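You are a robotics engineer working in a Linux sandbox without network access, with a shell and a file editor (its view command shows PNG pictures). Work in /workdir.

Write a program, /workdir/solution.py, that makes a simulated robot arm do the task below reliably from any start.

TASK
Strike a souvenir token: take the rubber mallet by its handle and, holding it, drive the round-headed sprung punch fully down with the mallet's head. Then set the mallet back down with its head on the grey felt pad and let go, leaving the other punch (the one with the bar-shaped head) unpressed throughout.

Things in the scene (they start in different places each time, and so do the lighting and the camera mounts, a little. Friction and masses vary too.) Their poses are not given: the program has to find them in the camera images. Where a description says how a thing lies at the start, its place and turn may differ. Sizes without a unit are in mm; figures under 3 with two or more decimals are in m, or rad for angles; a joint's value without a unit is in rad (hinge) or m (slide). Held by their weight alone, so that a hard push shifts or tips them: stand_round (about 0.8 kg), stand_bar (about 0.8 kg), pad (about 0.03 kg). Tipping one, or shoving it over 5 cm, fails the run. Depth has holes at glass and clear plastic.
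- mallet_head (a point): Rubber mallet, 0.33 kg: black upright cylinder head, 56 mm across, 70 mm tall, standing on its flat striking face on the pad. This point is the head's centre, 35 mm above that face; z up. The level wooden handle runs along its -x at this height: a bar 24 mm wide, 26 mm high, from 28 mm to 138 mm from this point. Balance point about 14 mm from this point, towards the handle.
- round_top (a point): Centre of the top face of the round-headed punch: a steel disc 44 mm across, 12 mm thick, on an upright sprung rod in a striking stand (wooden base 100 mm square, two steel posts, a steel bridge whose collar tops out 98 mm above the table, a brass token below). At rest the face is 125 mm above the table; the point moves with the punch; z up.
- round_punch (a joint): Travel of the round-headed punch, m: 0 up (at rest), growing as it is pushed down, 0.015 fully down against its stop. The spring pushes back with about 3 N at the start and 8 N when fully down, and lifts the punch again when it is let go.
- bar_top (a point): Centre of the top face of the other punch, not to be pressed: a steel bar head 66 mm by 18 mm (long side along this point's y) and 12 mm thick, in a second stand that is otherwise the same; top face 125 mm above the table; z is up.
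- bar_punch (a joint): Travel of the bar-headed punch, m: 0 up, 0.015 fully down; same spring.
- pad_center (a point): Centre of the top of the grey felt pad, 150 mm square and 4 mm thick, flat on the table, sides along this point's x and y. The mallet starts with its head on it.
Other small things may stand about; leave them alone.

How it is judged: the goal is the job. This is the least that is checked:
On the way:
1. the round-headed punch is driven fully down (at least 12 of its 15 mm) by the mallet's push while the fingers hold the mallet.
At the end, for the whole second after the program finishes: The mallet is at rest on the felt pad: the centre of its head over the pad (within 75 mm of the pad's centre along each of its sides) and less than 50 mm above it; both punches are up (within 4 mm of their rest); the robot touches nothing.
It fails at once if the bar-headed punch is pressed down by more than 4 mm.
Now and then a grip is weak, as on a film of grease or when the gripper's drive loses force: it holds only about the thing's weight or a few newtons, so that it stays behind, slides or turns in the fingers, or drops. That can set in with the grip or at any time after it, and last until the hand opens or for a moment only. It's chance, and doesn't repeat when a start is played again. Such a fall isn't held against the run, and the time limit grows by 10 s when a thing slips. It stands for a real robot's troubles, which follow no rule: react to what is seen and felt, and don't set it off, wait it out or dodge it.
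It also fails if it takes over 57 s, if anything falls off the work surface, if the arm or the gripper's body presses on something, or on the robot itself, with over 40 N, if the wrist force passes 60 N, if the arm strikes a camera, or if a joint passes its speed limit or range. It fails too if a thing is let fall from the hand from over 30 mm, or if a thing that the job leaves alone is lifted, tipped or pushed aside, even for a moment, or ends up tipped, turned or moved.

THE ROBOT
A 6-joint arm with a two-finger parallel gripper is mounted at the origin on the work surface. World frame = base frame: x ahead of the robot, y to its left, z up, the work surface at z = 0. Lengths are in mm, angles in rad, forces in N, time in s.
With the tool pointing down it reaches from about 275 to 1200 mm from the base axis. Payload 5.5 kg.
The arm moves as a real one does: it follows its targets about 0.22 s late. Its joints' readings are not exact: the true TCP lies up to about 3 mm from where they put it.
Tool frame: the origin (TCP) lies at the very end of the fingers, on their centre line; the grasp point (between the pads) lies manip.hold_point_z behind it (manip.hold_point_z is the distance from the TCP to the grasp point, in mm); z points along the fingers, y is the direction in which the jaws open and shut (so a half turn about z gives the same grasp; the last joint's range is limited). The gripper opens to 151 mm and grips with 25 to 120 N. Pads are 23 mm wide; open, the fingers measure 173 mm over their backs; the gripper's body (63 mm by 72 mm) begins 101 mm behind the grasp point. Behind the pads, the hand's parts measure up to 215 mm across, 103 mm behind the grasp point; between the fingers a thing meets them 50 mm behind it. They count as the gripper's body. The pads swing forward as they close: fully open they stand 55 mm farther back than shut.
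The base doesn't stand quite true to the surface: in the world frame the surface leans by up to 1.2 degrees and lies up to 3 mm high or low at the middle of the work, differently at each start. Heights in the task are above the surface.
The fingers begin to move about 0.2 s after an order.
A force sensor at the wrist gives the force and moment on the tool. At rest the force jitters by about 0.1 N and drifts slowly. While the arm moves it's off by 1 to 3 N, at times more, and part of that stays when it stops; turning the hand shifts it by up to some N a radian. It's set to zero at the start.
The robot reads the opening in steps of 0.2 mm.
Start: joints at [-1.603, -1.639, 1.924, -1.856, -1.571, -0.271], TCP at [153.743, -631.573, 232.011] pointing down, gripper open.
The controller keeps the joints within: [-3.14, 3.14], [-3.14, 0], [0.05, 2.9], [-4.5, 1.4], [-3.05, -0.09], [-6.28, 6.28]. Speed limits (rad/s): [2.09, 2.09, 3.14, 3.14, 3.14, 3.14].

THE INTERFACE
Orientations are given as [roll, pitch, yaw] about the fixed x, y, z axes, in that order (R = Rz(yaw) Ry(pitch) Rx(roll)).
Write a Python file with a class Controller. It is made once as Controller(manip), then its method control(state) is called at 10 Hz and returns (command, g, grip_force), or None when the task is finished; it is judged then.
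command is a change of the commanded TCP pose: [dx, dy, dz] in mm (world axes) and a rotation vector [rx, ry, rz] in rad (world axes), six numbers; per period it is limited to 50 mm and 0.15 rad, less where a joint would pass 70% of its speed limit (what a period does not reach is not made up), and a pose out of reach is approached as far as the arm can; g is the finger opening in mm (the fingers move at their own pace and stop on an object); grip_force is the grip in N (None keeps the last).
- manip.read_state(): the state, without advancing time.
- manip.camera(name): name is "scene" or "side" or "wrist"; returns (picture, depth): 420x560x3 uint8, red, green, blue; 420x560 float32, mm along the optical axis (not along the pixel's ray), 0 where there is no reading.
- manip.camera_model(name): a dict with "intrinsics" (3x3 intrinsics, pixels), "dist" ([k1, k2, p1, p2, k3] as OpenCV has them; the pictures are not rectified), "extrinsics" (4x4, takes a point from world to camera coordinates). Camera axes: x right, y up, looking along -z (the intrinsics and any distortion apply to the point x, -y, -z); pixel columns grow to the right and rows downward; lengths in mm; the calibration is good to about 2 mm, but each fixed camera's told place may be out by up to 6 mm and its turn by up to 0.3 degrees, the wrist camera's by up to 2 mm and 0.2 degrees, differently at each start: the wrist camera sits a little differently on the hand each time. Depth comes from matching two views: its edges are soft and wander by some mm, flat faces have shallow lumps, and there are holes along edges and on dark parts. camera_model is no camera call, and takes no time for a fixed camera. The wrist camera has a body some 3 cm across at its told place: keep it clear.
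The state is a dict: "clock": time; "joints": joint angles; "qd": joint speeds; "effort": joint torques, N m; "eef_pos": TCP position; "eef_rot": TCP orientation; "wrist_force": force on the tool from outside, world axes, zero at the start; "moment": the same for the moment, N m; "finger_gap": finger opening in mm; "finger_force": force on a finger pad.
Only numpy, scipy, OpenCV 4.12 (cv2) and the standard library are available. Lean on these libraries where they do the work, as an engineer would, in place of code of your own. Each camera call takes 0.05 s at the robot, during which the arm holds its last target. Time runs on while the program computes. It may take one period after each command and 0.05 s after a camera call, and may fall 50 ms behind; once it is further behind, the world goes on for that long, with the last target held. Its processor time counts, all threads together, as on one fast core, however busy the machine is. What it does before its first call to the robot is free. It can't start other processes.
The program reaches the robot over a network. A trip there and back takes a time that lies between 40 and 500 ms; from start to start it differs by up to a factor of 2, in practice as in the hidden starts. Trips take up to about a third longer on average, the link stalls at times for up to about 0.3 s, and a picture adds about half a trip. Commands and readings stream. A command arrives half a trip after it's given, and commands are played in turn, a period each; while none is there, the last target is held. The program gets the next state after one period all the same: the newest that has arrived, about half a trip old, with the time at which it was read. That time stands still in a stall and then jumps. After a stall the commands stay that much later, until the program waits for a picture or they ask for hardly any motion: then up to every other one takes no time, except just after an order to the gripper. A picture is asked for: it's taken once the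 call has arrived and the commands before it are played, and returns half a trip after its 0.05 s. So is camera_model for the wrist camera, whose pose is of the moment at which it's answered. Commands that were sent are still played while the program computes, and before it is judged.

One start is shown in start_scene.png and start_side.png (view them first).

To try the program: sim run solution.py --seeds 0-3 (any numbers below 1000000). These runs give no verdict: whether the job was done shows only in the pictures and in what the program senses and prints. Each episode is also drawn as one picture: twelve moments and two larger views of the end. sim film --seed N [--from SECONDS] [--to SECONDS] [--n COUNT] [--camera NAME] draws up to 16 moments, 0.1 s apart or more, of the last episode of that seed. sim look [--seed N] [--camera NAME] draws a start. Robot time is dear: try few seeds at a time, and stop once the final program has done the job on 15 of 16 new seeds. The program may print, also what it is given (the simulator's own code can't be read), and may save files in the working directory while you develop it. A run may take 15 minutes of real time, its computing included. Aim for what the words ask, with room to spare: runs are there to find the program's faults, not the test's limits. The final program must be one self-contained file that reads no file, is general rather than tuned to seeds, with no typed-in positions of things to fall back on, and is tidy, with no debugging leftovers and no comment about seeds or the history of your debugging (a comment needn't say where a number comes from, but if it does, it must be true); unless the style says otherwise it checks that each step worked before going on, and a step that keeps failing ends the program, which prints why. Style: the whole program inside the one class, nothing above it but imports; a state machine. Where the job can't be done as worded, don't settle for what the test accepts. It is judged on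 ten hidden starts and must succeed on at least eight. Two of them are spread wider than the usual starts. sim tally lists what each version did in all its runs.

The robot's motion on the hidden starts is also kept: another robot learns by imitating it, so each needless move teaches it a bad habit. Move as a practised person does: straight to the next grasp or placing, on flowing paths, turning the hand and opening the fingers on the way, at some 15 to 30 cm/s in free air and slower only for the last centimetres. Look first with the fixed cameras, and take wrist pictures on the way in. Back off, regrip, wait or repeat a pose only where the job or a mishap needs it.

View /workdir/start_scene.png

View /workdir/start_side.png

```bash
cd /workdir; ls -la; sim --help; sim run --help; sim look --help; sim film --help; nproc; python -V
```

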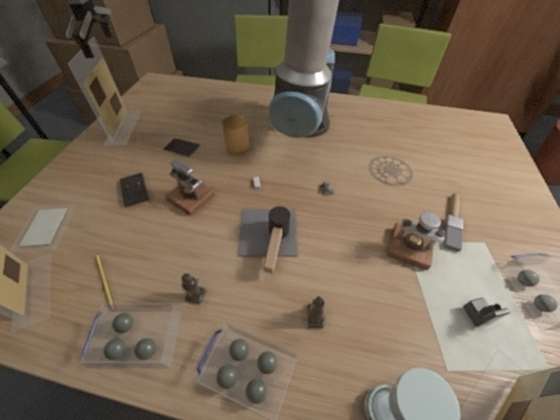

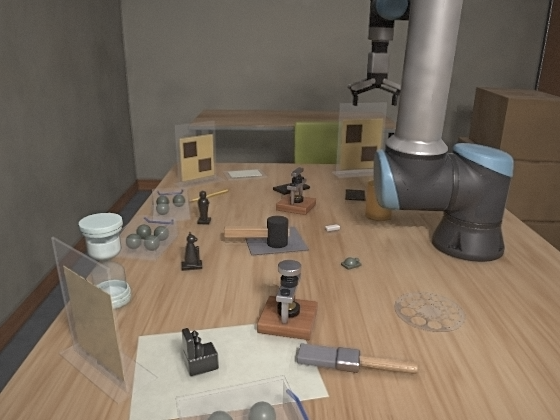

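```text
total 608
drwxr-xr-x  3 agent agent   4096 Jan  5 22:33 .
drwxr-xr-x 23 root  root    4096 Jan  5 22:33 ..
drwxr-xr-x  2 agent agent   4096 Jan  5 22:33 pics
-rw-r--r--  1 agent agent 304688 Jan  1  1970 start_scene.png
-rw-r--r--  1 agent agent 301904 Jan  1  1970 start_side.png
usage: sim [-h] {run,look,film,tally} ...

positional arguments:
  {run,look,film,tally}

options:
  -h, --help            show this help message and exit
usage: sim run [-h] [--seeds SEEDS] [--film] program

positional arguments:
  program

options:
  -h, --help     show this help message and exit
  --seeds SEEDS
  --film
usage: sim look [-h] [--seed SEED] [--camera CAMERA]

options:
  -h, --help       show this help message and exit
  --seed SEED
  --camera CAMERA
usage: sim film [-h] [--seed SEED] [--from START] [--to STOP] [--n N]
                [--camera CAMERA]

options:
  -h, --help       show this help message and exit
  --seed SEED
  --from START
  --to STOP
  --n N
  --camera CAMERA
4
Python 3.13.15
```

```bash
cd /workdir; mkdir -p data; cat > probe.py <<'E'
import numpy as np, pickle, time, os
class Controller:
    def __init__(s, manip):
        s.m=manip
    def control(s, st):
        d={'state':st,'hz':s.m.hold_point_z}
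        print(st, s.m.hold_point_z, [a for a in dir(s.m) if not a.startswith('_')])
        for n in ('scene','side','wrist'):
            d[n]=(s.m.camera(n), s.m.camera_model(n))
            print(n, s.m.read_state()['clock'])
        k=len(os.listdir('data'))
        pickle.dump(d,open(f'data/p{k}_{os.getpid()}.pkl','wb'))
        print(k,os.getpid())
        return None
E
sim run probe.py --seeds 0-3; ls data pics; sim look --seed 5; sim tally
```

```text
seed 0: ran (2.01 s)
  peaks (forces smoothed over 0.04 s; joint_speed as a share of its limit): {'wrist_N': 0.03, 'joint_speed': 0.0}
  printed:
    {'clock': 0.0, 'joints': array([-1.60300708, -1.6387038 ,  1.92421359, -1.85629733, -1.57080096,
           -0.27101873]), 'qd': array([ 3.04796497e-04,  7.07390547e-05, -8.32937894e-04, -1.30037961e-03,
           -4.53871881e-04, -1.32730739e-04]), 'effort': array([-3.27739731e-01, -3.90658355e+01, -4.73944705e+01, -4.57821597e+00,
           -9.45941167e-03,  2.96879250e-03]), 'eef_pos': array([ 153.73823579, -631.56485493,  232.0038523 ]), 'eef_rot': array([ 3.14159055e+00,  9.71103692e-06, -1.33198835e+00]), 'wrist_force': array([0., 0., 0.]), 'moment': array([-6.73817462e-05, -9.48082696e-04,  5.73505083e-04]), 'finger_force': 0.0, 'finger_gap': 150.72} 18.0 ['Unreachable', 'camera', 'camera_model', 'hold_point_z', 'read_state']
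    scene 0.1417
    side 0.3583
    wrist 0.65
    1 876
seed 1: ran (2.11 s)
  peaks (forces smoothed over 0.04 s; joint_speed as a share of its limit): {'wrist_N': 0.05, 'joint_speed': 0.0}
  printed:
    {'clock': 0.0, 'joints': array([-1.60299843, -1.63869583,  1.92420159, -1.85630609, -1.57079843,
           -0.27099548]), 'qd': array([-0.0002596 ,  0.00045335, -0.00126072,  0.00020134,  0.00050475,
            0.00049837]), 'effort': array([ 7.42099890e-01, -4.01315298e+01, -4.71881406e+01, -4.53693826e+00,
            4.77378731e-02,  6.63235717e-03]), 'eef_pos': array([ 153.74436486, -631.57418892,  232.00793105]), 'eef_rot': array([ 3.14158955e+00, -3.29476531e-06, -1.33200295e+00]), 'wrist_force': array([0., 0., 0.]), 'moment': array([0.01098882, 0.00732546, 0.00414071]), 'finger_force': 0.0, 'finger_gap': 150.72} 18.0 ['Unreachable', 'camera', 'camera_model', 'hold_point_z', 'read_state']
    scene 0.1583
    side 0.3917
    wrist 0.7583
    3 878
seed 2: ran (2.07 s)
  peaks (forces smoothed over 0.04 s; joint_speed as a share of its limit): {'wrist_N': 0.03, 'joint_speed': 0.0}
  printed:
    {'clock': 0.0, 'joints': array([-1.6029867 , -1.63869551,  1.92420725, -1.85629835, -1.5708079 ,
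           -0.27098867]), 'qd': array([-3.99011731e-04, -4.43694630e-04, -4.04943474e-05,  8.17401236e-04,
           -1.32290825e-04, -3.37654805e-04]), 'effort': array([-5.76214575e-01, -3.88422658e+01, -4.74366707e+01, -4.58699142e+00,
           -2.03996171e-02, -5.29998265e-03]), 'eef_pos': array([ 153.74818738, -631.56601655,  232.00302021]), 'eef_rot': array([ 3.14158410e+00,  1.24575203e-05, -1.33199803e+00]), 'wrist_force': array([0., 0., 0.]), 'moment': array([-0.00016869,  0.00159644,  0.00120386]), 'finger_force': 0.0, 'finger_gap': 150.72} 18.0 ['Unreachable', 'camera', 'camera_model', 'hold_point_z', 'read_state']
    scene 0.2417
    side 0.4
    wrist 0.7333
    2 877
seed 3: ran (2.06 s)
  peaks (forces smoothed over 0.04 s; joint_speed as a share of its limit): {'wrist_N': 0.05, 'joint_speed': 0.0}
  printed:
    {'clock': 0.0, 'joints': array([-1.6029952 , -1.63869714,  1.92419842, -1.8562991 , -1.57078663,
           -0.27099995]), 'qd': array([-0.00063325,  0.00056737, -0.00034085,  0.00051312, -0.00089448,
           -0.00082406]), 'effort': array([-9.84547538e-01, -3.94778041e+01, -4.73169895e+01, -4.55560252e+00,
           -6.88665068e-02, -1.23417972e-03]), 'eef_pos': array([ 153.75115011, -631.57276221,  232.01002594]), 'eef_rot': array([-3.14158371e+00, -4.02905831e-06, -1.33199526e+00]), 'wrist_force': array([0., 0., 0.]), 'moment': array([-0.00865089,  0.00135497,  0.00659479]), 'finger_force': 0.0, 'finger_gap': 150.72} 18.0 ['Unreachable', 'camera', 'camera_model', 'hold_point_z', 'read_state']
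    scene 0.1583
    side 0.3667
    wrist 0.7083
    0 879
4 run
data:
p0_879.pkl
p1_876.pkl
p2_877.pkl
p3_878.pkl

pics:
picture: /workdir/pics/look_1.png
version 1, probe.py: 4 runs, on seeds 0-3; peak wrist force 0 N, highest fall 0 mm, largest shift of a thing to be left alone 0 mm
The program as it stands hasn't run.
```

```bash
cd /workdir; cd data; mv p1_* s0.pkl; mv p3_* s1.pkl; mv p2_* s2.pkl; mv p0_* s3.pkl; cd ..
cat > v.py <<'E'
import pickle,numpy as np,cv2
np.set_printoptions(precision=3,suppress=True)
rows=[]
for s in range(4):
    d=pickle.load(open(f'data/s{s}.pkl','rb'))
    r=[]
    for n in ('scene','side','wrist'):
        (im,dp),m=d[n]
        if s<2: print(n,m, np.linalg.inv(m['extrinsics']))
        r.append(im[...,::-1])
    rows.append(np.hstack(r))
cv2.imwrite('a.png',np.vstack(rows))
d=pickle.load(open(f'data/s0.pkl','rb'))
r=[]
for n in ('scene','side','wrist'):
    (im,dp),m=d[n]
    c=cv2.applyColorMap((dp/2%256).astype(np.uint8),cv2.COLORMAP_TURBO);c[dp==0]=0;r.append(c)
cv2.imwrite('b.png',np.hstack(r))
E
python v.py
```

View /workdir/a.png

View /workdir/b.png

View /workdir/pics/look_1.png

```text
scene {'intrinsics': array([[278.679,   0.   , 275.49 ],
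       [  0.   , 278.679, 207.051],
       [  0.   ,   0.   ,   1.   ]]), 'dist': array([-0.023,  0.   ,  0.   ,  0.   ,  0.   ]), 'extrinsics': array([[   -0.183,     0.983,     0.018,    89.267],
       [   -0.767,    -0.154,     0.622,   320.866],
       [    0.615,     0.1  ,     0.782, -1081.153],
       [    0.   ,     0.   ,     0.   ,     1.   ]])} [[ -0.183  -0.767   0.615 926.964]
 [  0.983  -0.154   0.1    70.122]
 [  0.018   0.622   0.782 644.698]
 [  0.      0.      0.      1.   ]]
side {'intrinsics': array([[451.577,   0.   , 285.468],
       [  0.   , 451.577, 212.595],
       [  0.   ,   0.   ,   1.   ]]), 'dist': array([-0.086,  0.   ,  0.   ,  0.   ,  0.   ]), 'extrinsics': array([[   -1.   ,    -0.007,     0.019,   509.387],
       [    0.021,    -0.36 ,     0.933,  -108.243],
       [    0.001,     0.933,     0.36 , -1172.22 ],
       [    0.   ,     0.   ,     0.   ,     1.   ]])} [[  -1.       0.021    0.001  512.409]
 [  -0.007   -0.36     0.933 1057.89 ]
 [   0.019    0.933    0.36   513.419]
 [   0.       0.       0.       1.   ]]
wrist {'intrinsics': array([[328.847,   0.   , 279.328],
       [  0.   , 328.847, 214.801],
       [  0.   ,   0.   ,   1.   ]]), 'dist': array([-0.006,  0.   ,  0.   ,  0.   ,  0.   ]), 'extrinsics': array([[  -0.972,   -0.237,   -0.001,   16.083],
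       [   0.222,   -0.911,   -0.346, -541.96 ],
       [   0.081,   -0.336,    0.938, -684.6  ],
       [   0.   ,    0.   ,    0.   ,    1.   ]])} [[  -0.972    0.222    0.081  191.824]
 [  -0.237   -0.911   -0.336 -720.453]
 [  -0.001   -0.346    0.938  454.76 ]
 [   0.       0.       0.       1.   ]]
scene {'intrinsics': array([[278.679,   0.   , 275.49 ],
       [  0.   , 278.679, 207.051],
       [  0.   ,   0.   ,   1.   ]]), 'dist': array([-0.023,  0.   ,  0.   ,  0.   ,  0.   ]), 'extrinsics': array([[   -0.111,     0.994,     0.008,    43.914],
       [   -0.748,    -0.089,     0.658,   315.776],
       [    0.654,     0.068,     0.753, -1067.155],
       [    0.   ,     0.   ,     0.   ,     1.   ]])} [[ -0.111  -0.748   0.654 939.442]
 [  0.994  -0.089   0.068  56.536]
 [  0.008   0.658   0.753 595.579]
 [  0.      0.      0.      1.   ]]
side {'intrinsics': array([[451.577,   0.   , 285.468],
       [  0.   , 451.577, 212.595],
       [  0.   ,   0.   ,   1.   ]]), 'dist': array([-0.086,  0.   ,  0.   ,  0.   ,  0.   ]), 'extrinsics': array([[   -1.   ,     0.013,    -0.004,   508.51 ],
       [   -0.008,    -0.357,     0.934,   -88.208],
       [    0.011,     0.934,     0.357, -1195.517],
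       [    0.   ,     0.   ,     0.   ,     1.   ]])} [[  -1.      -0.008    0.011  520.291]
 [   0.013   -0.357    0.934 1078.43 ]
 [  -0.004    0.934    0.357  511.772]
 [   0.       0.       0.       1.   ]]
wrist {'intrinsics': array([[328.847,   0.   , 279.328],
       [  0.   , 328.847, 214.801],
       [  0.   ,   0.   ,   1.   ]]), 'dist': array([-0.006,  0.   ,  0.   ,  0.   ,  0.   ]), 'extrinsics': array([[  -0.972,   -0.237,   -0.001,   16.084],
       [   0.222,   -0.911,   -0.346, -541.96 ],
       [   0.081,   -0.336,    0.938, -684.602],
       [   0.   ,    0.   ,    0.   ,    1.   ]])} [[  -0.972    0.222    0.081  191.825]
 [  -0.237   -0.911   -0.336 -720.454]
 [  -0.001   -0.346    0.938  454.763]
 [   0.       0.       0.       1.   ]]
```

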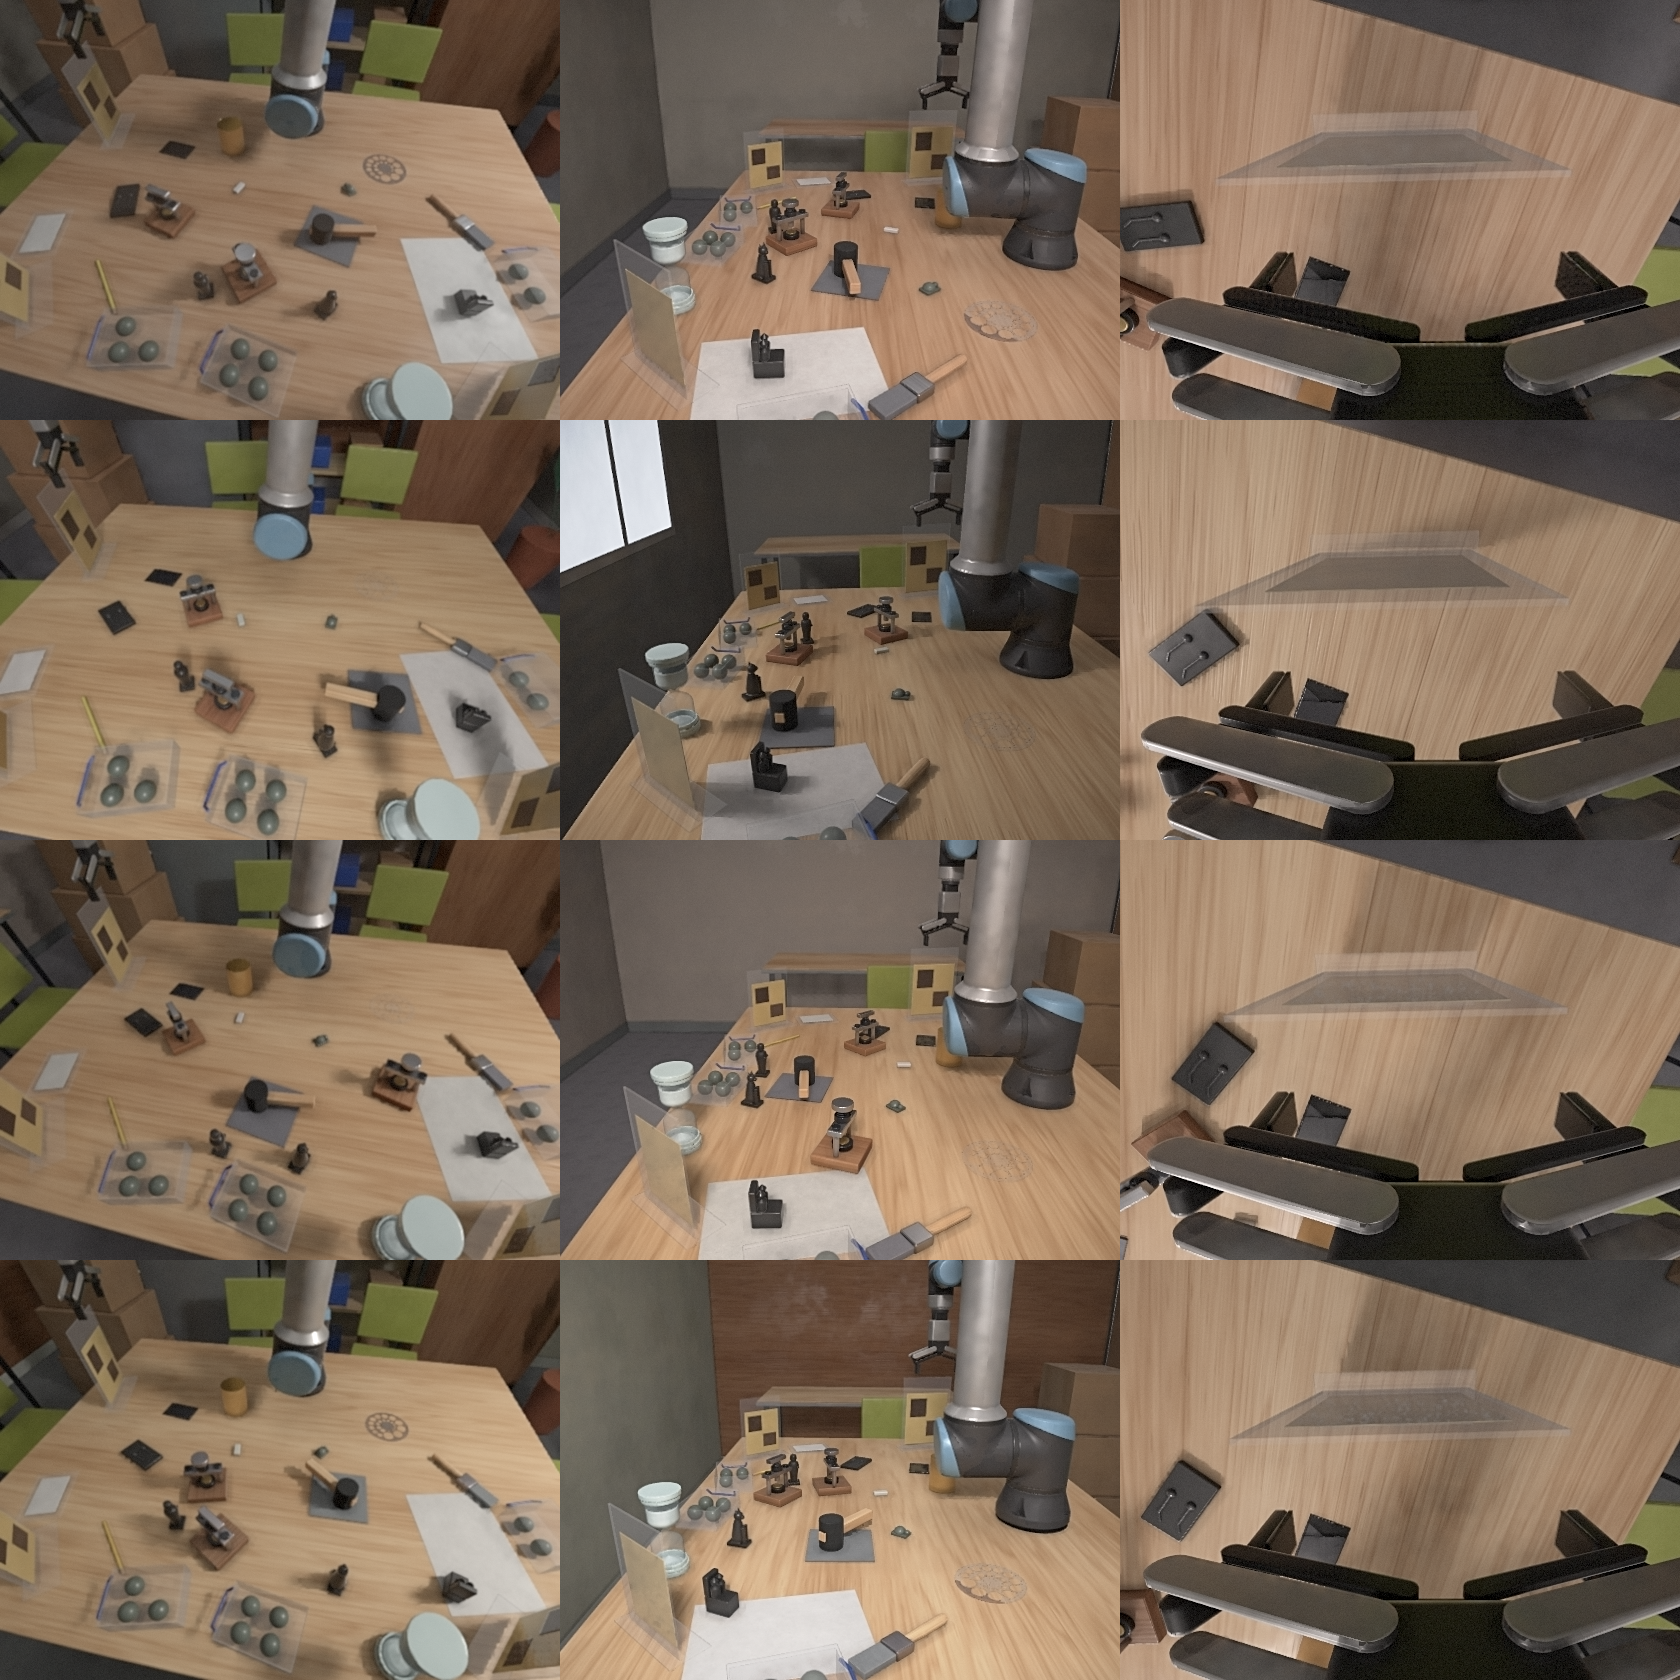

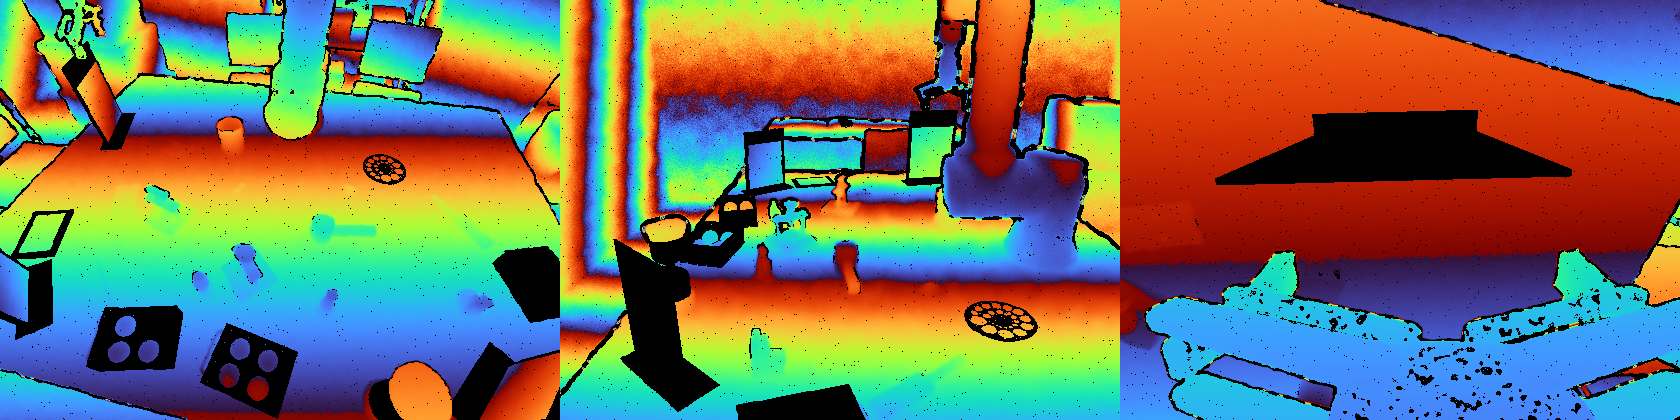

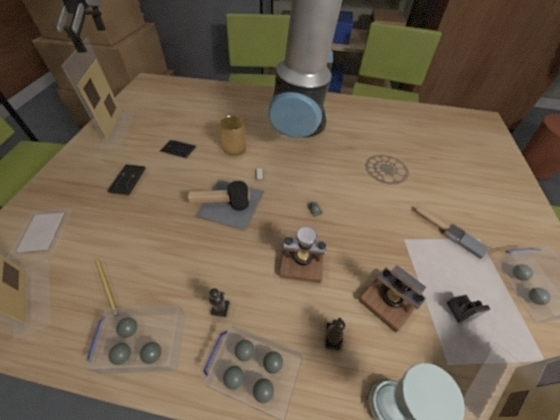

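```bash
cd /workdir; cat > lib.py <<'E'
import pickle,numpy as np,cv2
np.set_printoptions(precision=3,suppress=True,linewidth=160)
def cloud(im,dp,m):
    v,u=np.mgrid[:dp.shape[0],:dp.shape[1]]
    r=cv2.undistortPoints(np.stack([u,v],-1).reshape(-1,1,2).astype(np.float32),m['intrinsics'],m['dist']).reshape(-1,2)
    d=dp.ravel(); P=np.c_[r[:,0]*d,-r[:,1]*d,-d]
    T=np.linalg.inv(m['extrinsics']); P=P@T[:3,:3].T+T[:3,3]
    return P[d>0],im.reshape(-1,3)[d>0]
def plane(P):
    Q=P[(P[:,0]>150)&(P[:,0]<850)&(abs(P[:,1])<550)&(abs(P[:,2])<30)][::5]
    A=np.c_[Q[:,:2],np.ones(len(Q))];k=np.ones(len(Q),bool)
    for t in (10,5,3,2,2):
        c=np.linalg.lstsq(A[k],Q[k,2],rcond=None)[0];k=abs(A@c-Q[:,2])<t
    return c,np.std((A@c-Q[:,2])[k])
def top(P,C,x0=0,x1=1000,y0=-850,y1=650,res=2,zm=150):
    k=(P[:,0]>x0)&(P[:,0]<x1)&(P[:,1]>y0)&(P[:,1]<y1)&(P[:,2]<300)&(P[:,2]>-30);P=P[k];C=C[k]
    o=np.argsort(P[:,2]);P=P[o];C=C[o]
    H=np.zeros((int((x1-x0)/res)+1,int((y1-y0)/res)+1,3),np.uint8);I=H.copy()
    i=((P[:,0]-x0)/res).astype(int);j=((P[:,1]-y0)/res).astype(int)
    H[i,j]=cv2.applyColorMap(np.clip(P[:,2]/zm*255,0,255).astype(np.uint8),cv2.COLORMAP_TURBO)[:,0];I[i,j]=C[:,::-1]
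    return H,I
E
cat > v.py <<'E'
from lib import *
rows=[]
for s in range(3):
    d=pickle.load(open(f'data/s{s}.pkl','rb'));r=[]
    for n in ('scene','side'):
        (im,dp),m=d[n];P,C=cloud(im,dp,m);c,sd=plane(P);print(s,n,c,c@[500,0,1],sd)
        P[:,2]-=P[:,:2]@c[:2]+c[2]
        r.append(top(P,C)[0])
    (im,dp),m=d['wrist'];P,C=cloud(im,dp,m);k=(P[:,1]<-660)&(P[:,2]<225)&(P[:,2]>100);print(P[k].min(0),P[k].max(0))
    rows.append(np.hstack(r))
cv2.imwrite('a.png',np.vstack(rows))
from scipy.spatial.transform import Rotation as R
st=d['state'];T=np.eye(4);T[:3,:3]=R.from_euler('xyz',st['eef_rot']).as_matrix();T[:3,3]=st['eef_pos']
print(np.linalg.inv(T)@np.linalg.inv(m['extrinsics']))
E
python v.py
```

View /workdir/a.png

```text
0 scene [-0.004  0.015  8.814] 7.048383012935768 1.0213255676491155
0 side [-0.005  0.013 -0.019] -2.417082768340042 1.0491735444427606
Traceback (most recent call last):
  File "/workdir/v.py", line 9, in <module>
    (im,dp),m=d['wrist'];P,C=cloud(im,dp,m);k=(P[:,1]<-660)&(P[:,2]<225)&(P[:,2]>100);print(P[k].min(0),P[k].max(0))
                                                                                            ~~~~~~~~^^^
ValueError: zero-size array to reduction operation minimum which has no identity
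```

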